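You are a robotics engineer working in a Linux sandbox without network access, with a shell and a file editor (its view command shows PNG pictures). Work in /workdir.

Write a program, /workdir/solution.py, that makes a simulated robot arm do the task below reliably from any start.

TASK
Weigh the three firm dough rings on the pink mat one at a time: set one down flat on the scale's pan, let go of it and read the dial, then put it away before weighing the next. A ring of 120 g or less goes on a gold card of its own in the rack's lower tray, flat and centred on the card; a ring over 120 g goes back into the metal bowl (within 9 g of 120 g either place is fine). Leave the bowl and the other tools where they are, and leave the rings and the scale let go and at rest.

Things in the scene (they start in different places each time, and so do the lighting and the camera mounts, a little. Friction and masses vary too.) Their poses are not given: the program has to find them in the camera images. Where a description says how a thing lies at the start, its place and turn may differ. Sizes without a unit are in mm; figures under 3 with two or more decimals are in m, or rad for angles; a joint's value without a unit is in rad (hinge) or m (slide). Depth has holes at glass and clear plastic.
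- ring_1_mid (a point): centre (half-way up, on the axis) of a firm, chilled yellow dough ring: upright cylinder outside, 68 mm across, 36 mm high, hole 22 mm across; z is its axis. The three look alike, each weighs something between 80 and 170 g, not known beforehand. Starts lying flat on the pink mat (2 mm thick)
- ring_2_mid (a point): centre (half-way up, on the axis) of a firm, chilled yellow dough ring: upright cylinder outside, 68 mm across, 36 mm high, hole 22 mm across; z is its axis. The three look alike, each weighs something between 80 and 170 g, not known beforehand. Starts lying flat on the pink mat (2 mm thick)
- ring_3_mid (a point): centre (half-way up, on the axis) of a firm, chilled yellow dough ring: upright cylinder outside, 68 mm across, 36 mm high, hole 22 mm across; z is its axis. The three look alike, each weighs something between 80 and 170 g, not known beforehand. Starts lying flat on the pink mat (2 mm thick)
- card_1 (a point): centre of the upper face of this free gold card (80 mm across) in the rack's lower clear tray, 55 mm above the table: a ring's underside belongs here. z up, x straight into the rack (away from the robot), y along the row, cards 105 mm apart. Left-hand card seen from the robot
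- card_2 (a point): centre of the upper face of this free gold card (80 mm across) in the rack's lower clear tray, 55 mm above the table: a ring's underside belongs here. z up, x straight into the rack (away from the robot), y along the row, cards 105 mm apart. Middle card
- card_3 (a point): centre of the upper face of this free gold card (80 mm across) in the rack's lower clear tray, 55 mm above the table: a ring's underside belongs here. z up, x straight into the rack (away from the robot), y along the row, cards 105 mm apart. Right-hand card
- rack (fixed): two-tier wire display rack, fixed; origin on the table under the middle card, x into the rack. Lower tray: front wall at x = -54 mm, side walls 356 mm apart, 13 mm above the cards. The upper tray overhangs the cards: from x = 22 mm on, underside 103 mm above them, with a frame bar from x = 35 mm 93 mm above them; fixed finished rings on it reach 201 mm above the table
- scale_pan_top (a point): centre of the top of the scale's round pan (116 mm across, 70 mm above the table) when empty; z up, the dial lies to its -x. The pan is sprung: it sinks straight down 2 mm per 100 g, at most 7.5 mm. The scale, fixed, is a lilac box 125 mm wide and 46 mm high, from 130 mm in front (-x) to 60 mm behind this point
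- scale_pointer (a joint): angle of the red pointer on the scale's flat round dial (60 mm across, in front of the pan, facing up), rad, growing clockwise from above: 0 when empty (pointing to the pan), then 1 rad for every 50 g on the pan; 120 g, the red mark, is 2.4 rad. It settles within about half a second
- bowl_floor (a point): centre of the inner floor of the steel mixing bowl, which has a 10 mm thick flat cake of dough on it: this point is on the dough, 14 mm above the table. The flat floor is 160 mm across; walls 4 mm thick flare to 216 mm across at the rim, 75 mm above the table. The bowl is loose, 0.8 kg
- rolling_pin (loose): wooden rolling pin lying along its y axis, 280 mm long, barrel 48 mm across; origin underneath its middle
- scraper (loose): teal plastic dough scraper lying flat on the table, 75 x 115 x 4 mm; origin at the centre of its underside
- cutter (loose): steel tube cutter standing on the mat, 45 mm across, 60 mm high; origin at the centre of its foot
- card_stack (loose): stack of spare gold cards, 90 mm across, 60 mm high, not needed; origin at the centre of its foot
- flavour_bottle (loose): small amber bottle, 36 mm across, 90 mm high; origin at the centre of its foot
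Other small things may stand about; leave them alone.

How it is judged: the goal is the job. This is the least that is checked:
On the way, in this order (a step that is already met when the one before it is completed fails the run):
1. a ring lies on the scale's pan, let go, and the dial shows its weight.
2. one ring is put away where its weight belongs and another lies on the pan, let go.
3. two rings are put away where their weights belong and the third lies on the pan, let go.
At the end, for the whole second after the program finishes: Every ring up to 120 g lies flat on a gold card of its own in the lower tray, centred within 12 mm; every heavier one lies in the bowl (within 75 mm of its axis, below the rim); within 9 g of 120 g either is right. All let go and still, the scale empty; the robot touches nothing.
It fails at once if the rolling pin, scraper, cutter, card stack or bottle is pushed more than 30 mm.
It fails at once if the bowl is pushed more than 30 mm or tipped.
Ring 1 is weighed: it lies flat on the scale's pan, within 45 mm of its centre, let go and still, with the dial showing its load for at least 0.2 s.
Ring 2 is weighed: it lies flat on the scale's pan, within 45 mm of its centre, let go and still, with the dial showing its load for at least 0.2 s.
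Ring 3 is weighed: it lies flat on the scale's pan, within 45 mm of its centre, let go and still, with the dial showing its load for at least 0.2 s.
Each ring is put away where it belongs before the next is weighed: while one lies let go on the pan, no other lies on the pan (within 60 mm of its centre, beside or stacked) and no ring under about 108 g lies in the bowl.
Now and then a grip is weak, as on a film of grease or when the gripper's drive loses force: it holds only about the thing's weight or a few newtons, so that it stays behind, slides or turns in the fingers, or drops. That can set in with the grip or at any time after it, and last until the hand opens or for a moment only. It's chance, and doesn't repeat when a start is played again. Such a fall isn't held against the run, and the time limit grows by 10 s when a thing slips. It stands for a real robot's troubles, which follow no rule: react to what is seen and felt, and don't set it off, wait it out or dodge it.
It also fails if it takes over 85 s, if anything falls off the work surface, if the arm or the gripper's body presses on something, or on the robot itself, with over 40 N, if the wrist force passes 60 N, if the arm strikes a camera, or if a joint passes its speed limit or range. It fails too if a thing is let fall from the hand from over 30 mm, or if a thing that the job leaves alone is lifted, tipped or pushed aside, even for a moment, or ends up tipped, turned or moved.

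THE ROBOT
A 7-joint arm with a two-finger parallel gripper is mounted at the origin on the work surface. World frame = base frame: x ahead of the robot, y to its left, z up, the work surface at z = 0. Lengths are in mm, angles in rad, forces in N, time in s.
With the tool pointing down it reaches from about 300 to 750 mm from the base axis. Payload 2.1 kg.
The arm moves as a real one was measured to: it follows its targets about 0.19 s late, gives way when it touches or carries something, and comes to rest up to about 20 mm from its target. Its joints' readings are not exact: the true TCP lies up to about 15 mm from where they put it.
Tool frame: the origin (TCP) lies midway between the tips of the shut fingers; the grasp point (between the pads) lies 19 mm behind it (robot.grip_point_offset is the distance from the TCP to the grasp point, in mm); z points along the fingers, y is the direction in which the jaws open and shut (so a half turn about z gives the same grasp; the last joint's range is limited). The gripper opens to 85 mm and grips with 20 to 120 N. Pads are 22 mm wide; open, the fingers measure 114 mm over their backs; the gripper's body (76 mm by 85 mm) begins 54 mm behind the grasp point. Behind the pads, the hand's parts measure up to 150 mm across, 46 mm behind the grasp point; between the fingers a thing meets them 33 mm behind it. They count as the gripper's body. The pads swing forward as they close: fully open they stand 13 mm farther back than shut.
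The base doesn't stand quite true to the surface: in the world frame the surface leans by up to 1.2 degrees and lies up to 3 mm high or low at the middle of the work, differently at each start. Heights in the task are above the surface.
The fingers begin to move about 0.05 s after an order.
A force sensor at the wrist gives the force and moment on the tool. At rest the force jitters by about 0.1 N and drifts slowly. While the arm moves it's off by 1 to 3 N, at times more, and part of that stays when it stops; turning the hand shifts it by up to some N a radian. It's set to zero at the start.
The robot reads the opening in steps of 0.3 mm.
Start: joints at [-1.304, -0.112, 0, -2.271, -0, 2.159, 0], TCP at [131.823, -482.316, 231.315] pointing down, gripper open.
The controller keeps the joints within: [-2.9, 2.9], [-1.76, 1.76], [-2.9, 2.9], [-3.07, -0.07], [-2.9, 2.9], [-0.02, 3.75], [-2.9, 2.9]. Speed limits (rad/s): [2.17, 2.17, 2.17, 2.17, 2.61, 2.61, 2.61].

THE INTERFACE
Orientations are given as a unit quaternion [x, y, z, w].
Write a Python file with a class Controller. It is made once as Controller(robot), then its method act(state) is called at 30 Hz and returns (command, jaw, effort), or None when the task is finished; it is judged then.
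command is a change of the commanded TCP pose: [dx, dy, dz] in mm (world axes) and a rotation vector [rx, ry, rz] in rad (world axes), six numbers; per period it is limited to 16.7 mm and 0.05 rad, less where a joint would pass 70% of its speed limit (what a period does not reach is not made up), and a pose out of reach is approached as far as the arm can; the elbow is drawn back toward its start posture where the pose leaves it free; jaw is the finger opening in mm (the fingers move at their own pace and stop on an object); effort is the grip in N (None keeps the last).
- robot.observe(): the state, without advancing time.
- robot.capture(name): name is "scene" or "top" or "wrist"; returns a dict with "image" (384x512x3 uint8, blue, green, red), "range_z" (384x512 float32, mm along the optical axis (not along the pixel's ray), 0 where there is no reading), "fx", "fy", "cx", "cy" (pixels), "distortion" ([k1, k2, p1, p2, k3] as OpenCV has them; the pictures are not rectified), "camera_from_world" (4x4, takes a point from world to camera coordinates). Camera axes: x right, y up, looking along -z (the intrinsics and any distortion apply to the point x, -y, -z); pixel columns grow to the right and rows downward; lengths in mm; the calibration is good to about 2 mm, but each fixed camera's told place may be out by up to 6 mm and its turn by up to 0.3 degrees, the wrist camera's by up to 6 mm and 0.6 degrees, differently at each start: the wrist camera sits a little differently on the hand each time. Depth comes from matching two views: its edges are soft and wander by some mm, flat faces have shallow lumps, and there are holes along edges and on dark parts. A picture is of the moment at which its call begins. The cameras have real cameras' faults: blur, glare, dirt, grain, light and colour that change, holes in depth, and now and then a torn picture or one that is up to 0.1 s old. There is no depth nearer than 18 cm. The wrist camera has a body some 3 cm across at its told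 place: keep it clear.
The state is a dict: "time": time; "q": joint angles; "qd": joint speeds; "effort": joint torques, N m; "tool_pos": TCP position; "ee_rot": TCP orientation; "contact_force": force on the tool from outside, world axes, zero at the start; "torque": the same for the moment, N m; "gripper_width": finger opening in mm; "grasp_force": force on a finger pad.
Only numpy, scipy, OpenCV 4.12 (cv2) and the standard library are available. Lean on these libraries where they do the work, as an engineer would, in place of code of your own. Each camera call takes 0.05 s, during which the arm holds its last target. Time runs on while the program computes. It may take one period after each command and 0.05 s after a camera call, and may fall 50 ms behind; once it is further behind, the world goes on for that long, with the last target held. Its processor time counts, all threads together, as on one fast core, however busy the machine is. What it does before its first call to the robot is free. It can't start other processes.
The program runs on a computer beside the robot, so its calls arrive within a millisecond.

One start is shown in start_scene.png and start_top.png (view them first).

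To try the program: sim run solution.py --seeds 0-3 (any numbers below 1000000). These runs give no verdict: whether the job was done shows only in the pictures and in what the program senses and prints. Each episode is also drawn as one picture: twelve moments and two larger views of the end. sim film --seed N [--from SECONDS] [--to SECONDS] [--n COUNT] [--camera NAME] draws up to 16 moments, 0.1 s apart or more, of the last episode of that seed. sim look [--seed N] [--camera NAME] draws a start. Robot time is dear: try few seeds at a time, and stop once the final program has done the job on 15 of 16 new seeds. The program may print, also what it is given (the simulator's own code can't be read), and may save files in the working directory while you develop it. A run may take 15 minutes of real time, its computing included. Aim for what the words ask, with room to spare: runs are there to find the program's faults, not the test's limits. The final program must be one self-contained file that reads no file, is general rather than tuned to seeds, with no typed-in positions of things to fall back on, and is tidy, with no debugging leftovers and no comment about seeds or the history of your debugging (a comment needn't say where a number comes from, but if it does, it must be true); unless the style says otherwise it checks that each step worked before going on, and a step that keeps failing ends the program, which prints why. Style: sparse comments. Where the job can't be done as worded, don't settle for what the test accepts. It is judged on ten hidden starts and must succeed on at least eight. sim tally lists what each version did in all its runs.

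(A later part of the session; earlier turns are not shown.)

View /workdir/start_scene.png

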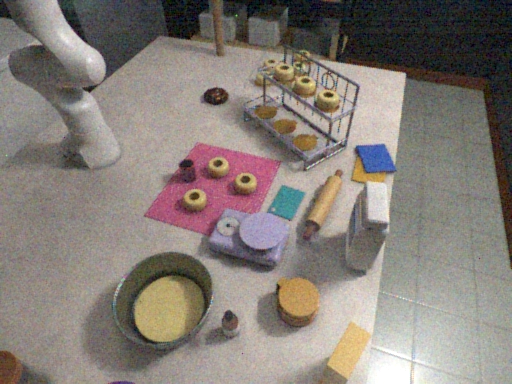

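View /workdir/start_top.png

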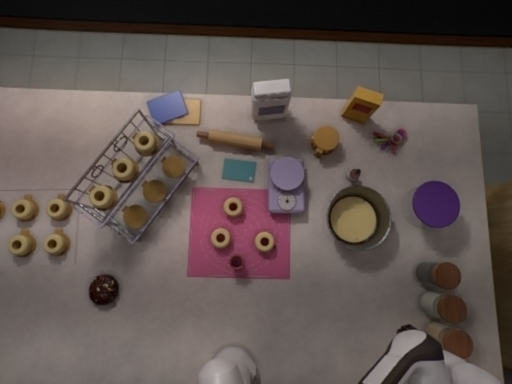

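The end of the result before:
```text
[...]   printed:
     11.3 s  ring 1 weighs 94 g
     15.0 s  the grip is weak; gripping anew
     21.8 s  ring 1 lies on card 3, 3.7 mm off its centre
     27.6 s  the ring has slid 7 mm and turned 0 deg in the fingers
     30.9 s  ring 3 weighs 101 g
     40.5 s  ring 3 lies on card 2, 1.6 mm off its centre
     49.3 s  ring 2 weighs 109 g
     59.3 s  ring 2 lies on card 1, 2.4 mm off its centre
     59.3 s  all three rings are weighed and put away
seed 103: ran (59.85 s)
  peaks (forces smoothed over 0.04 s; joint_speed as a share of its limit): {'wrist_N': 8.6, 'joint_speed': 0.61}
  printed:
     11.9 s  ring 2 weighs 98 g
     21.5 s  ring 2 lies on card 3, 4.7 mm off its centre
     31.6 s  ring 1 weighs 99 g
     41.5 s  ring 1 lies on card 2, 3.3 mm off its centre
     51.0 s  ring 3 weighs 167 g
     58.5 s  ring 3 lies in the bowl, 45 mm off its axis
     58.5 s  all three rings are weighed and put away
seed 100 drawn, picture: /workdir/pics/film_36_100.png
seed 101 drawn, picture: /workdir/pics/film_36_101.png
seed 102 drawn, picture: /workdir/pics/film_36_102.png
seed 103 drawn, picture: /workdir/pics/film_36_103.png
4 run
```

```bash
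cd /workdir && ls -t pics | head -8 && python3 -c "
import cv2,numpy as np
ims=[cv2.imread(f'pics/film_36_{s}.png') for s in range(100,104)]
print([i.shape for i in ims])
" && cat solution.py
```

View /workdir/pics/film_36_101.png

```text
film_36_103.png
film_36_102.png
film_36_101.png
film_36_100.png
part_2_4.png
film_32_4.png
film_31_6.png
film_30_4.png
[(1125, 1200, 3), (1125, 1200, 3), (1125, 1200, 3), (1125, 1200, 3)]
"""Weigh three dough rings on the scale and sort them onto the rack's cards or into the bowl."""
import itertools
from collections import deque, namedtuple

import cv2
import numpy as np
from scipy.optimize import least_squares
from scipy.spatial import cKDTree
from scipy.spatial.transform import Rotation

cv2.setNumThreads(1)

DT = 1 / 30
UP = np.array([0.0, 0.0, 1.0])

RING_R, RING_HALF = 34.0, 18.0
RING_BULGE, RING_EDGE, HOLE_R = 34.7, 10.0, 15.0  # the ring's outline as the cameras show it
MAT_H = 2.0
PAN_R, PAN_H = 58.0, 70.0
DIAL_R, DIAL_H, DIAL_TO_PAN, HUB_R, POINTER_H = 30.0, 48.0, 93.0, 5.5, 52.0
CARD_R, CARD_H, CARD_PITCH = 40.0, 55.0, 105.0
DOUGH_R, DOUGH_H, RIM_H, WALL_R, WALL_FLARE = 78.0, 14.0, 75.0, 89.5, 0.24
GRAMS_PER_RAD, LIMIT_GRAMS = 50.0, 120.0

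OPEN, GRIP_FORCE = 85.0, 60.0
OPEN_TIPS = np.array([[-9.5, 42.5, -13.0], [-9.5, -42.5, -13.0]])
# The open hand as boxes in the tool frame: x range, |y| range, z of the front face.
HAND = [(-13, 13, 34, 57, -7), (-20, 20, 0, 76, -52), (-39, 39, 0, 43, -72), (-88, 0, 0, 35, -120)]
RACK_TILT = np.radians(25)  # clears the upper tray; much more would straighten the wrist into its singularity
RACK_TILTS, PAN_TILTS, BOWL_TILTS, MAT_TILTS = (0.42, 0.47), (-0.1, 0.47), (-0.1, 0.1), (-0.6, 0.4)
SLOT_R = 45.0
CARRY_H = 115.0
LAG = 0.2
# The arm lags more along its reach than across it; this lead (s) evens that out. Axes: out, across, up.
LEAD = np.array([[0.06, 0, -0.04], [0, 0, 0], [-0.025, 0, 0.015]])
STICTION = np.array([3.0, 0.5, 1.5])
# The arm's links as modified Denavit-Hartenberg (a, d, alpha in quarter turns).
LINKS = [(0, 333, 0), (0, 0, -1), (0, 316, 1), (82.5, 0, 1), (-82.5, 384, -1), (0, 0, 1), (88, 0, 1)]
JOINT_SPEEDS = np.array([2.17, 2.17, 2.17, 2.17, 2.61, 2.61, 2.61])
ATTEMPTS = 6

Ring = namedtuple("Ring", "centre axis")


class Failure(Exception):
    """The job cannot go on."""


class Retry(Exception):
    """A step went wrong and may be tried again."""


class Dropped(Exception):
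    """The ring left the fingers."""


class Weakened(Exception):
    """The grip gave way just as the ring was lifted."""


def unit(v):
    return v / np.linalg.norm(v)


def heading(angle):
    return np.array([np.cos(angle), np.sin(angle), 0.0])


def bearing(v):
    return np.arctan2(v[1], v[0])


def wrap(angle, period=2 * np.pi):
    return (angle + period / 2) % period - period / 2


def flat_dist(a, b):
    return np.linalg.norm(a[..., :2] - b[..., :2], axis=-1)


def ramp(x, lo, hi):
    return np.clip((x - lo) / (hi - lo), 0, 1).astype(np.float32)


def thin(points, count):
    return points[::max(1, len(points) // count)].astype(float)


def attitude(pose):
    """Tool axes of a pose (x, y, z, yaw, tilt); a positive tilt points the fingers toward the yaw."""
    ahead, c, s = heading(pose[3]), np.cos(pose[4]), np.sin(pose[4])
    return np.column_stack([c * ahead + s * UP, [ahead[1], -ahead[0], 0], s * ahead - c * UP])


def pose_for(point, yaw, tilt, seat=None):
    """The pose that brings the seat, a held ring's centre in the tool frame, to a point."""
    if seat is None:
        seat = [0, 0, -17 + 6 * min(abs(tilt), 0.6)]
    pose = np.r_[point, yaw, tilt]
    pose[:3] -= attitude(pose) @ seat
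    return pose


def backed(pose, distance):
    return pose - np.r_[distance * attitude(pose)[:, 2], 0, 0]


def raised(pose, height):
    return pose + [0, 0, height, 0, 0]


def askew(grip_tilt, tilts):
    """How far from flat a held ring stays when the hand may only tilt within a range."""
    return grip_tilt - np.clip(grip_tilt, *tilts)


def lean(ring):
    return np.arccos(min(1.0, abs(ring.axis[2])))


# ---------------------------------------------------------------- perception

class Lens:
    def __init__(self, shot):
        self.K = np.array([[shot["fx"], 0, shot["cx"]], [0, shot["fy"], shot["cy"]], [0, 0, 1]])
        self.dist = np.asarray(shot["distortion"], float)
        size = shot["range_z"].shape[::-1]
        grid = np.dstack(np.meshgrid(*map(np.arange, size))).astype(np.float32)
        xy = cv2.undistortPoints(grid.reshape(-1, 1, 2), self.K, self.dist).reshape(grid.shape)
        self.rays = np.dstack([xy, np.ones(grid.shape[:2], np.float32)])
        self.distort = cv2.initUndistortRectifyMap(self.K, self.dist, None, self.K, size, cv2.CV_32FC1)


class View:
    """One picture as world points, heights above the table and colour scores."""

    def __init__(self, shot, lens, shift=0.0):
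        self.lens, self.image, self.depth = lens, shot["image"], shot["range_z"]
        pose = np.linalg.inv(shot["camera_from_world"])
        self.axes, self.eye = pose[:3, :3] * [1, -1, -1], pose[:3, 3] + shift
        self.seen = self.depth > 0
        self.points = cv2.transform(lens.rays * self.depth[..., None], np.c_[self.axes, self.eye])
        self.plane, white = self.fit_table()
        self.height = cv2.transform(self.points, np.array([[*-self.plane[:2], 1, -self.plane[2]]]))
        b, g, r = cv2.split(cv2.blur(self.image, (3, 3)).astype(np.float32) / white.astype(np.float32))
        self.bright = cv2.max(cv2.max(r, g), b) + 0.1
        self.yellow = (cv2.min(r, g) - b) / self.bright
        self.red = (r - g) / self.bright
        self.blue = (b - g) / self.bright

    def fit_table(self):
        """The table's plane z = (x, y, 1) . plane, and its colour, which serves as white."""
        keep = self.seen[::6, ::6]
        points, colour = self.points[::6, ::6][keep].astype(float), self.image[::6, ::6][keep] + 8.0
        pink = colour[:, 2] > 1.4 * colour[:, 1]
        grey = colour.max(1) < 1.4 * colour.min(1)
        z = points[:, 2] - MAT_H * pink
        near = (abs(z) < 35) & (grey | pink)
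        if near.sum() < 30:
            raise Retry("the table is not in view")
        design = np.c_[points[:, :2], np.ones(len(z))]
        plane = np.array([0, 0, np.median(z[near])])
        for tolerance in (15, 8, 4, 3):
            on = near & (abs(z - design @ plane) < tolerance)
            plane = np.linalg.lstsq(np.r_[design[on], 300 * np.eye(3)[:2]], np.r_[z[on], 0, 0], rcond=None)[0]
        white = np.median(colour[on & grey], axis=0) if (on & grey).sum() > 20 else np.full(3, colour.mean())
        return plane, np.maximum(white - 8, 10)

    def at(self, xy, height):
        xy = np.asarray(xy)[..., :2]
        return np.concatenate([xy, (xy @ self.plane[:2] + self.plane[2] + height)[..., None]], axis=-1)

    def pixels(self, points):
        local = (points - self.eye) @ self.axes
        ideal = local[..., :2] / np.maximum(local[..., 2:], 1) * self.lens.K[[0, 1], [0, 1]] + self.lens.K[:2, 2]
        ideal = ideal.reshape(-1, points.shape[-2], 2).astype(np.float32)
        return np.dstack([cv2.remap(m, ideal, None, cv2.INTER_LINEAR, borderValue=-1e4) for m in self.lens.distort])

    def sample(self, layer, points):
        return cv2.remap(np.asarray(layer, np.float32), self.pixels(points), None, cv2.INTER_LINEAR)

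    def grid(self, centre, height, span, step):
        offsets = np.arange(-span, span + step, step)
        return self.at(np.dstack(np.meshgrid(centre[0] + offsets, centre[1] + offsets)), height)

    def level(self, height, tolerance):
        """Score of lying at this height; holes in the depth get the benefit of some doubt."""
        return np.where(self.seen, ramp(abs(self.height - height), 1.5 * tolerance, tolerance), np.float32(0.6))

    def discs(self, layer, height, radius, centre, span, step, count=1, rim=12.0):
        """The best matches (score, centre) of a level disc of known size in a score layer."""
        n = int((radius + rim) / step)
        grid = self.grid(centre, height, span + n * step, step)
        rho = step * np.hypot(*np.mgrid[-n:n + 1, -n:n + 1])
        inside, outside = rho <= radius, (rho > radius) & (rho <= radius + rim)
        kernel = (inside / inside.sum() - outside / outside.sum()).astype(np.float32)
        score = cv2.matchTemplate(self.sample(layer, grid), kernel, cv2.TM_CCORR)
        found = []
        for _ in range(count):
            _, best, _, (u, v) = cv2.minMaxLoc(score)
            found.append((best, grid[v + n, u + n]))
            cv2.circle(score, (u, v), int(1.6 * radius / step), -1, -1)
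        return found

    def dough(self):
        return ramp(self.yellow, 0.06, 0.16) * ramp(self.red, 0.3, 0.2)

    def gold(self):
        return ramp(self.yellow, 0.06, 0.16) * ramp(self.red, 0.04, 0.12)

    def lilac(self):
        return ramp(self.blue, 0.04, 0.11) * ramp(self.red, 0.3, 0.2)

    def pink(self):
        return ramp(self.red, 0.2, 0.3) * ramp(self.blue, -0.02, 0.05) * ramp(self.red - self.blue, 0, 0.1)


def survey(view):
    """Rough places of the mat, pan, dial, bowl and cards; what is not clearly seen is left out."""
    table = dict(centre=(400, 0), span=600, step=4.0)
    found = {"pan": view.discs(view.lilac() * view.level(PAN_H, 10), PAN_H, PAN_R, **table)[0]}
    dial = find_dial(view, found["pan"][1], 110, 3.0)
    if abs(flat_dist(dial[1], found["pan"][1]) - DIAL_TO_PAN) < 18:
        found["dial"] = dial
    places = {name: place for name, (score, place) in found.items() if score > 0.25}

    grid = view.grid(height=MAT_H, **table)
    pink = (view.sample(view.pink() * view.level(MAT_H, 12), grid) > 0.4).astype(np.uint8)
    patches = cv2.findContours(pink, cv2.RETR_EXTERNAL, cv2.CHAIN_APPROX_SIMPLE)[0]
    if patches:
        (u, v), sides, _ = cv2.minAreaRect(max(patches, key=cv2.contourArea))
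        if min(sides) * table["step"] > 240:
            places["mat"] = grid[round(v), round(u)]

    _, dough = view.discs(view.dough() * view.level(DOUGH_H, 8), DOUGH_H, DOUGH_R, rim=40, **table)[0]
    bowl = fit_bowl(view, dough)
    if bowl is not None:
        places["bowl"] = bowl

    def misfit(row):
        a, b, c = (place for _, place in row)
        return abs(flat_dist(a, c) - 2 * CARD_PITCH) + 2 * flat_dist((a + c) / 2, b) - 30 * min(s for s, _ in row)

    cards = view.discs(view.gold() * view.level(CARD_H, 10), CARD_H, CARD_R, count=7, **table)
    row = min(itertools.permutations(cards, 3), key=misfit)
    if misfit(row) < 8:
        middle = np.mean([place for _, place in row], axis=0)
        inward = bearing(row[0][1] - row[2][1]) + np.pi / 2
        places["rack"] = np.r_[middle, bearing(middle) + wrap(inward - bearing(middle), np.pi)]
    return places


def mount_shift(shot, lens, tcp, axes):
    """Correction of the wrist camera's place (tool frame), from where it sees the open fingertips."""
    pose = axes.T @ (np.linalg.inv(shot["camera_from_world"])[:3] - np.c_[np.zeros((3, 3)), tcp])

    def tips(shift):
        local = (OPEN_TIPS - pose[:, 3] - shift) @ (pose[:, :3] * [1, -1, -1])
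        return cv2.projectPoints(local, np.zeros(3), np.zeros(3), lens.K, lens.dist)[0][:, 0]

    down, right = np.gradient(np.log(cv2.GaussianBlur(shot["image"].mean(2, dtype=np.float32), (0, 0), 0.8) + 15))
    top_edge = cv2.blur(np.clip(-down, -0.3, 0.3), (11, 1))
    side_edge = cv2.blur(np.clip(right, -0.3, 0.3), (1, 17))
    corners = []
    for (u, v), inward in zip(tips(0).round().astype(int), (1, -1)):
        score = np.roll(top_edge, 7 * inward, 1) + np.roll(inward * side_edge, -11, 0)
        du, dv = cv2.minMaxLoc(score[v - 25:v + 26, u - 25:u + 26])[3]
        corners.append((u + du - 25, v + dv - 25))
    fit = least_squares(lambda shift: np.r_[(tips(shift) - corners).ravel(), 0.2 * shift], np.zeros(3))
    return fit.x if fit.cost < 6 else None


def wall_gap(points, bowl):
    """How far points lie inside the bowl's wall."""
    return WALL_R + WALL_FLARE * (points[..., 2] - bowl[2]) - flat_dist(points, bowl)


def fit_bowl(view, guess):
    guess = view.at(guess, DOUGH_H)
    points = view.points[view.seen & (view.height > 25) & (view.height < RIM_H - 6)]
    points = thin(points[abs(wall_gap(points, guess)) < 30], 500)
    if len(points) < 60:
        return None
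    xy = guess[:2]
    for scale in (8, 2):
        fit = least_squares(lambda c: wall_gap(points, view.at(c, DOUGH_H)), xy, loss="cauchy", f_scale=scale)
        xy = fit.x
    return view.at(xy, DOUGH_H) if np.mean(abs(fit.fun) < 5) > 0.45 else None


def card_centres(rack):
    """Left to right; a rack is the middle card's centre and the bearing into the rack."""
    return rack[:3] + np.outer([CARD_PITCH, 0, -CARD_PITCH], heading(rack[3] + np.pi / 2))


def rack_points(rack):
    """The rack's upper tray and the lower tray's walls, which the depth hardly shows."""
    boxes = [((22, 150), (-180, 180), (103, 146)), ((35, 40), (-180, 180), (93, 98)),
             ((-58, -54), (-180, 180), (-50, 13)),
             ((-54, 60), (-182, -178), (-50, 13)), ((-54, 60), (178, 182), (-50, 13))]
    local = np.concatenate([np.stack(np.meshgrid(*(np.linspace(a, b, 2 + (b - a) // 14) for a, b in box)), -1)
                            .reshape(-1, 3) for box in boxes])
    return rack[:3] + Rotation.from_rotvec(rack[3] * UP).apply(local)


def fit_rack(view, guess):
    """Fit the row of three cards to the outlines of whatever parts of them are in view."""
    card = (view.gold() > 0.5) & view.seen & (abs(view.height - CARD_H) < 9)
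    near = flat_dist(view.points[card], guess) < CARD_PITCH + CARD_R + 25
    if near.sum() < 400:
        return None
    height = np.median(view.height[card][near])
    grid = view.grid(guess, height, 180, 1.0)
    mask = cv2.morphologyEx((view.sample(card, grid) > 0.5).astype(np.uint8), cv2.MORPH_CLOSE, np.ones((3, 3)))
    outlines = np.concatenate(cv2.findContours(mask, cv2.RETR_EXTERNAL, cv2.CHAIN_APPROX_NONE)[0])[:, 0]
    edge = thin(grid[outlines[:, 1], outlines[:, 0]], 400)

    def misfit(p):
        centres = card_centres(np.r_[p[:2], 0, guess[3] + p[2] / CARD_PITCH])
        return np.r_[flat_dist(edge[:, None], centres).min(1) - CARD_R - p[3], 3 * p[3]]

    covered = cv2.filter2D(mask.astype(np.float32), -1, cv2.getStructuringElement(cv2.MORPH_ELLIPSE, (81, 81)) / 1.0)
    shifts = (card_centres(guess) - guess[:3])[:, :2].round().astype(int)
    du, dv = cv2.minMaxLoc(sum(covered[150 + v:211 + v, 150 + u:211 + u] for u, v in shifts))[3]
    p = np.r_[guess[:2] + [du - 30, dv - 30], 0, 0]
    for scale in (2.5, 0.8):
        fit = least_squares(misfit, p, loss="cauchy", f_scale=scale, xtol=1e-5)
        p = fit.x
    if np.mean(abs(fit.fun) < 1.5) < 0.3:
        return None
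    return np.r_[view.at(p[:2], height), guess[3] + p[2] / CARD_PITCH]


def find_dial(view, guess, span, step):
    return view.discs((1 - view.lilac()) * view.level(DIAL_H, 10), DIAL_H, DIAL_R, guess, span, step, rim=9)[0]


def read_pointer(view, guess):
    """The dial's centre and the bearing of its pointer."""
    score, dial = find_dial(view, guess, 35, 1.5)
    shade = -np.log(view.bright)
    darkness, hub = view.discs(shade, POINTER_H, HUB_R, dial, 7, 0.33, rim=4)[0]
< truncated lines 352-780 >
... 60))
        for step_aside in (from_afar, True):
            if step_aside:
                aside = bearing(arm.ref) - np.copysign(0.7, arm.ref[1])
                yield from self.travel(np.r_[350 * heading(aside) + 280 * UP, aside, 0])
            yield from arm.settle()
            sightings = [self.new_dough(name, i) for name in self.backdrop]
            area, place = max(sightings, key=lambda sighting: sighting[0])
            if area > 1000:
                self.rings[i] = Ring(place, UP)
                yield from self.travel(self.inspection_pose(place))
                view = yield from self.look_at_ring(i)
                self.clutter = np.r_[self.clutter, self.obstacles(view, self.rings)]
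                return
        raise Failure(f"cannot find ring {i + 1} again")

    def new_dough(self, name, i):
        """Area and place of the largest patch of dough that was not there at the start."""
        view, before = self.view(name), self.backdrop[name]
        fixed = (before.yellow > 0.06) & ~(before.seen & (flat_dist(before.points, self.places["mat"]) < 190))
        fixed = cv2.dilate(fixed.astype(np.uint8), np.ones((5, 5))) > 0
        nearer = view.depth < cv2.erode(np.where(before.seen, before.depth, np.float32(1e5)), np.ones((3, 3))) - 15
        mask = self.loose(view, view.dough() > 0.5, i, 14.0) & (~fixed | (nearer & before.seen))
        count, labels = cv2.connectedComponents(cv2.dilate(mask.astype(np.uint8), np.ones((3, 3))))
        if count < 2:
            return 0.0, None
        areas = np.bincount(labels[mask], (view.depth[mask] / view.lens.K[0, 0]) ** 2)
        return areas.max(), view.points[mask & (labels == areas.argmax())].mean(0) - 12 * UP

    # Moving rings

    def by_rack(self, point, margin=20):
        rack = self.places["rack"]
        x, y = (point[:3] - rack[:3]) @ np.c_[heading(rack[3]), heading(rack[3] + np.pi / 2)]
        return x > -55 - margin and abs(y) < 200 + margin

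    def inspection_pose(self, point):
        if self.by_rack(point):
            return backed(pose_for(point, self.places["rack"][3], RACK_TILT), 130)
        return backed(pose_for(point, bearing(point), 0), 140)

    def travel(self, goal):
        """Go to a pose, rising above everything on the table first."""
        here = self.arm.ref
        safe = self.places["mat"][2] + CARRY_H - 10
        if here[2] < safe - 15 and flat_dist(here[:3], goal[:3]) > 40:
            yield from self.arm.move(backed(here, (safe - here[2]) / np.cos(here[4])), goal)
        else:
            yield from self.arm.move(goal)

    def surroundings(self, i):
        """Points of everything known to stand about, but for one ring."""
        circle = RING_R * np.array([heading(angle) for angle in np.radians(np.arange(0, 360, 15))])
        others = [ring.centre + circle + z * UP for k, ring in enumerate(self.rings) if k != i for z in (0, 16)]
        return np.concatenate([self.clutter, rack_points(self.places["rack"]), *others])

    def plan_grasp(self, i, for_rack, view=None):
        """The best grasp pose, the hand's tilt at which it holds the ring flat, and its clearance."""
        ring = self.rings[i]
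        points = self.surroundings(i)
        if view:
            points = np.r_[points, self.obstacles(view, self.rings)]
        points = points[(flat_dist(points, ring.centre) < 150) & (points[:, 2] > ring.centre[2] - 6)]
        points = points[ring_distance(points, ring) > 7]
        points = points[np.unique((points // 5).astype(int) @ [1, 1000, 1000000], return_index=True)[1]]

        natural = self.places["rack"][3] if self.by_rack(ring.centre) else bearing(ring.centre)
        axis = ring.axis * np.copysign(1, ring.axis[2])
        if lean(ring) < 0.15:
            options = [(natural + turn, t, t) for turn in np.radians(np.arange(-90, 91, 10)) for t in (0.0, RACK_TILT)]
        else:
            yaw = natural + wrap(bearing(axis) - natural, np.pi)
            slope = np.arctan2(-axis @ heading(yaw), axis[2])
            options = [(yaw, t, wrap(t - slope, np.pi)) for t in np.linspace(-0.7, RACK_TILT, 14)]

        def merit(option):
            yaw, hand_tilt, grip_tilt = option
            pose = pose_for(ring.centre, yaw, hand_tilt)
            room = np.interp(clearance(points, pose), [0, 4, 12, 22], [-60, 0, 12, 15])
            turning = 2 * abs(yaw - natural) + 1.5 * abs(yaw - self.arm.ref[3]) + 2 * abs(hand_tilt)
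            unfit = 25 * abs(askew(grip_tilt, RACK_TILTS if for_rack else BOWL_TILTS))
            overreach = max(0, np.hypot(*backed(pose, 280)[:2]) - 730)
            return room - turning - unfit - overreach

        yaw, hand_tilt, grip_tilt = max(options, key=merit)
        pose = pose_for(ring.centre, yaw, hand_tilt)
        return pose, grip_tilt, clearance(points, pose)

    def pick(self, i, for_rack):
        arm = self.arm
        pose, grip_tilt, room = self.plan_grasp(i, for_rack)
        hover = backed(pose, 100) if room > 4 else self.inspection_pose(self.rings[i].centre)
        if np.linalg.norm(hover[:3] - arm.ref[:3]) > 70 or abs(hover[3] - arm.ref[3]) > 0.5:
            yield from self.travel(hover)
        view = yield from self.look_at_ring(i)
        pose, grip_tilt, room = self.plan_grasp(i, for_rack, view)
        if room < 1:
            raise Failure(f"no room for the fingers around ring {i + 1}")
        if abs(pose[3] - arm.ref[3]) > 0.5:
            yield from self.travel(backed(pose, 100))
            yield from self.look_at_ring(i)
            pose = pose_for(self.rings[i].centre, *pose[3:])
        yield from arm.move(backed(pose, 42))
        yield from arm.settle((5, 2.5, 12))
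        yield from arm.move(pose, speed=120, force_limit=9)
        yield from arm.settle((3.5, 3, 3), timeout=0.7, force_limit=7)
        yield from arm.close()
        self.seat = arm.axes.T @ (self.rings[i].centre - arm.pos) * [1, 0, 1]
        self.grip_tilt = grip_tilt

    def check_grip(self, view):
        """Take note if the ring has slid or turned in the fingers."""
        held = fit_held(view, self.arm.pos, self.arm.axes, self.seat, self.grip_tilt)
        if held is None:
            return
        slide, turn = np.linalg.norm(held[0] - self.seat), held[1] - self.grip_tilt
        if slide > 6.5 or abs(turn) > 0.25:
            self.say(f"the ring has slid {slide:.0f} mm and turned {np.degrees(turn):.0f} deg in the fingers")
            self.seat, self.grip_tilt = held

    def carry(self, goal):
        """Lift the held ring and take it to a pose, gripping anew if the grip gives way at lift-off."""
        arm, start = self.arm, self.arm.ref
        path = [goal]
        if arm.lift_off is not None or flat_dist(start, goal) > 40:
            table = self.places["mat"][2]
            if self.by_rack(start, 60) and start[2] < table + CARD_H - 10:
                clear = raised(start, 8) - np.r_[25 * heading(self.places["rack"][3]), 0, 0]
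                path = [clear, backed(clear, CARRY_H), goal]
            elif self.by_rack(start):
                path = [backed(raised(start, 12), 90), goal]
            else:
                path = [backed(start, max(table + CARRY_H - start[2], 40) / np.cos(start[4])), goal]
        for _ in range(ATTEMPTS):
            try:
                yield from arm.move(*path)
                return
            except Weakened:
                self.say("the grip is weak; gripping anew")
                yield from arm.wait(0.6, start, learn=False)
                yield from arm.open()
                yield from arm.close()
        raise Failure("the gripper keeps losing its force")

    def set_down(self, i, spot, yaw, tilts, retreat, tolerance=(5, 4, 6), overshoot=6.0):
        """Lower the held ring onto a spot, let go and back away to look."""
        arm = self.arm
        slant = askew(self.grip_tilt, tilts)
        # A slanting ring lands on its edge and topples forward or back about it.
        edge = Rotation.from_rotvec(slant * heading(yaw + np.pi / 2)).apply(
            np.copysign(RING_R, slant) * heading(yaw) - RING_HALF * UP)
        centre = spot + np.copysign(RING_R, slant) * heading(yaw) - edge
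        pose = pose_for(centre, yaw, self.grip_tilt - slant, self.seat)
        above = raised(pose, 18)
        yield from arm.move(backed(above, 15), above, speed=250, force_limit=10)
        yield from arm.settle(tolerance, timeout=1.0, force_limit=10)
        yield from arm.touch_down(pose[2], overshoot)
        self.rings[i] = Ring(arm.pos + arm.axes @ self.seat, UP)
        yield from arm.open()
        yield from arm.move(backed(arm.ref, 50), retreat)

    def put_on_mat(self, i):
        """Lay the held ring on the emptiest part of the mat."""
        mat = self.places["mat"]
        spots = mat + [(x, y, 0) for x in range(-90, 91, 15) for y in range(-135, 136, 15)]
        spot = spots[cKDTree(self.surroundings(i)[:, :2]).query(spots[:, :2])[0].argmax()]
        yaw, tilt = bearing(spot), np.clip(self.grip_tilt, *MAT_TILTS)
        yield from self.carry(raised(pose_for(spot, yaw, tilt), CARRY_H + 25))
        view, _ = yield from self.look(lambda view: True, "the mat")
        self.check_grip(view)
        yield from self.set_down(i, view.at(spot, MAT_H), yaw, MAT_TILTS, self.inspection_pose(spot))

    def scale_pose(self):
        """From here the wrist camera sees both the dial and a ring on the pan."""
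        pan, dial = self.places["pan"], self.places["dial"]
        yaw = bearing(pan - dial)
        return pose_for(pan - 25 * heading(yaw) + 105 * UP, yaw, 0)

    def put_on_pan(self, i):
        pan, dial, tilt = self.places["pan"], self.places["dial"], np.clip(self.grip_tilt, *PAN_TILTS)
        yaw = bearing(pan - dial)
        near_dial = pose_for(pan - 10 * heading(yaw) + RING_HALF * UP, yaw, tilt)
        yield from self.carry(backed(near_dial, 58 + 110 * abs(tilt)))

        def empty_scale(view):
            reading = read_pointer(view, dial)
            return reading if reading and abs(wrap(reading[1] - yaw)) < 0.3 else None

        view, (dial, yaw) = yield from self.look(empty_scale, "an empty scale's dial")
        pan = view.at(dial + DIAL_TO_PAN * heading(yaw), PAN_H)
        self.places.update(pan=pan, dial=dial)
        self.check_grip(view)
        yield from self.set_down(i, pan, yaw, PAN_TILTS, self.scale_pose(), overshoot=3.0)

    def weigh(self, i):
        """The weight of a ring lying well on the pan, from two readings that agree."""
        if flat_dist(self.rings[i].centre, self.places["pan"]) > 45:
            return None
        if np.linalg.norm(self.arm.ref - self.scale_pose()) > 1:
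            yield from self.travel(self.scale_pose())
        view = yield from self.look_at_ring(i)
        ring, zero = self.rings[i], bearing(self.places["pan"] - self.places["dial"])
        last = read_pointer(view, self.places["dial"])
        for _ in range(6):
            yield from self.arm.wait(0.1)
            view, reading = yield from self.look(lambda view: read_pointer(view, self.places["dial"]), "the dial")
            offset = ring.centre - view.at(reading[0] + DIAL_TO_PAN * heading(zero), PAN_H + RING_HALF)
            if np.hypot(*offset[:2]) > 22 or abs(offset[2]) > 10 or lean(ring) > 0.1:
                return None
            grams = GRAMS_PER_RAD * ((zero - reading[1]) % (2 * np.pi))
            if last and abs(wrap(reading[1] - last[1])) < 0.05 and 60 < grams < 190:
                return grams
            last = reading
        raise Retry("the dial gives no steady reading")

    def free_card(self):
        return max(set(range(3)) - set(self.on_card.values()))

    def card_pose(self, card):
        rack = self.places["rack"]
        return backed(pose_for(card_centres(rack)[card] + RING_HALF * UP, rack[3], RACK_TILT), 120)

    def put_on_card(self, i):
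        card = self.free_card()
        yield from self.carry(self.card_pose(card))
        view, rack = yield from self.look(lambda view: fit_rack(view, self.places["rack"]), "the cards")
        self.places["rack"] = rack
        self.check_grip(view)
        if abs(askew(self.grip_tilt, RACK_TILTS)) > 0.25:
            raise Retry("it is held too crookedly for the rack")
        yield from self.set_down(i, card_centres(rack)[card], rack[3], RACK_TILTS, self.card_pose(card), (2, 2, 4))

    def check_card(self, i):
        card = self.free_card()
        if flat_dist(self.rings[i].centre, card_centres(self.places["rack"])[card]) > 30:
            return False
        view = yield from self.look_at_ring(i)
        rack = fit_rack(view, self.places["rack"])
        spot = card_centres(self.places["rack"] if rack is None else rack)[card]
        offset = self.rings[i].centre - RING_HALF * UP - spot
        if np.hypot(*offset[:2]) > 8 or abs(offset[2]) > 6 or lean(self.rings[i]) > 0.1:
            return False
        self.on_card[i] = card
        self.say(f"ring {i + 1} lies on card {card + 1}, {np.hypot(*offset[:2]):.1f} mm off its centre")
        return True

    def bowl_slot(self, taken):
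        """A place by the bowl's wall, next to the rings there but clear of them, and its gap to them."""
        bowl = self.places["bowl"]
        turns = np.radians(np.arange(-180, 180, 5))
        spots = bowl + SLOT_R * np.array([heading(bearing(bowl) + turn) for turn in turns])
        gaps = np.min([flat_dist(spots, centre) - 2 * RING_R for centre in taken] or [10 + 0 * turns], axis=0)
        best = np.argmax(np.minimum(gaps - 10, 0.3 * (10 - gaps)) - 0.3 * abs(turns))
        return spots[best], gaps[best]

    def put_in_bowl(self, i):
        bowl = self.places["bowl"]
        angle = bearing(self.bowl_slot([self.rings[k].centre for k in self.in_bowl])[0] - bowl)
        yaw = bearing(bowl) + wrap(angle - bearing(bowl), np.pi)
        hover = raised(pose_for(bowl + SLOT_R * heading(angle) + RING_HALF * UP, yaw, 0), CARRY_H - DOUGH_H)
        yield from self.carry(hover)
        view, bowl = yield from self.look(lambda view: fit_bowl(view, self.places["bowl"]), "the bowl")
        self.places["bowl"] = bowl
        self.check_grip(view)
        yield from self.set_down(i, bowl + SLOT_R * heading(angle), yaw, BOWL_TILTS, hover, (3, 3, 6))

    def check_bowl(self, i):
        """True if the ring lies low in the bowl and leaves room for those still to be weighed."""
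        bowl = self.places["bowl"]
        if flat_dist(self.rings[i].centre, bowl) > WALL_R:
            return False
        yield from self.look_at_ring(i)
        centre = self.rings[i].centre
        if flat_dist(centre, bowl) > 66 or centre[2] - bowl[2] > 40:
            return False
        taken = [self.rings[k].centre for k in self.in_bowl | {i}]
        for _ in self.waiting:
            spot, gap = self.bowl_slot(taken)
            if gap < 0:
                return False
            taken.append(spot)
        self.in_bowl.add(i)
        self.say(f"ring {i + 1} lies in the bowl, {flat_dist(centre, bowl):.0f} mm off its axis")
        return True
```

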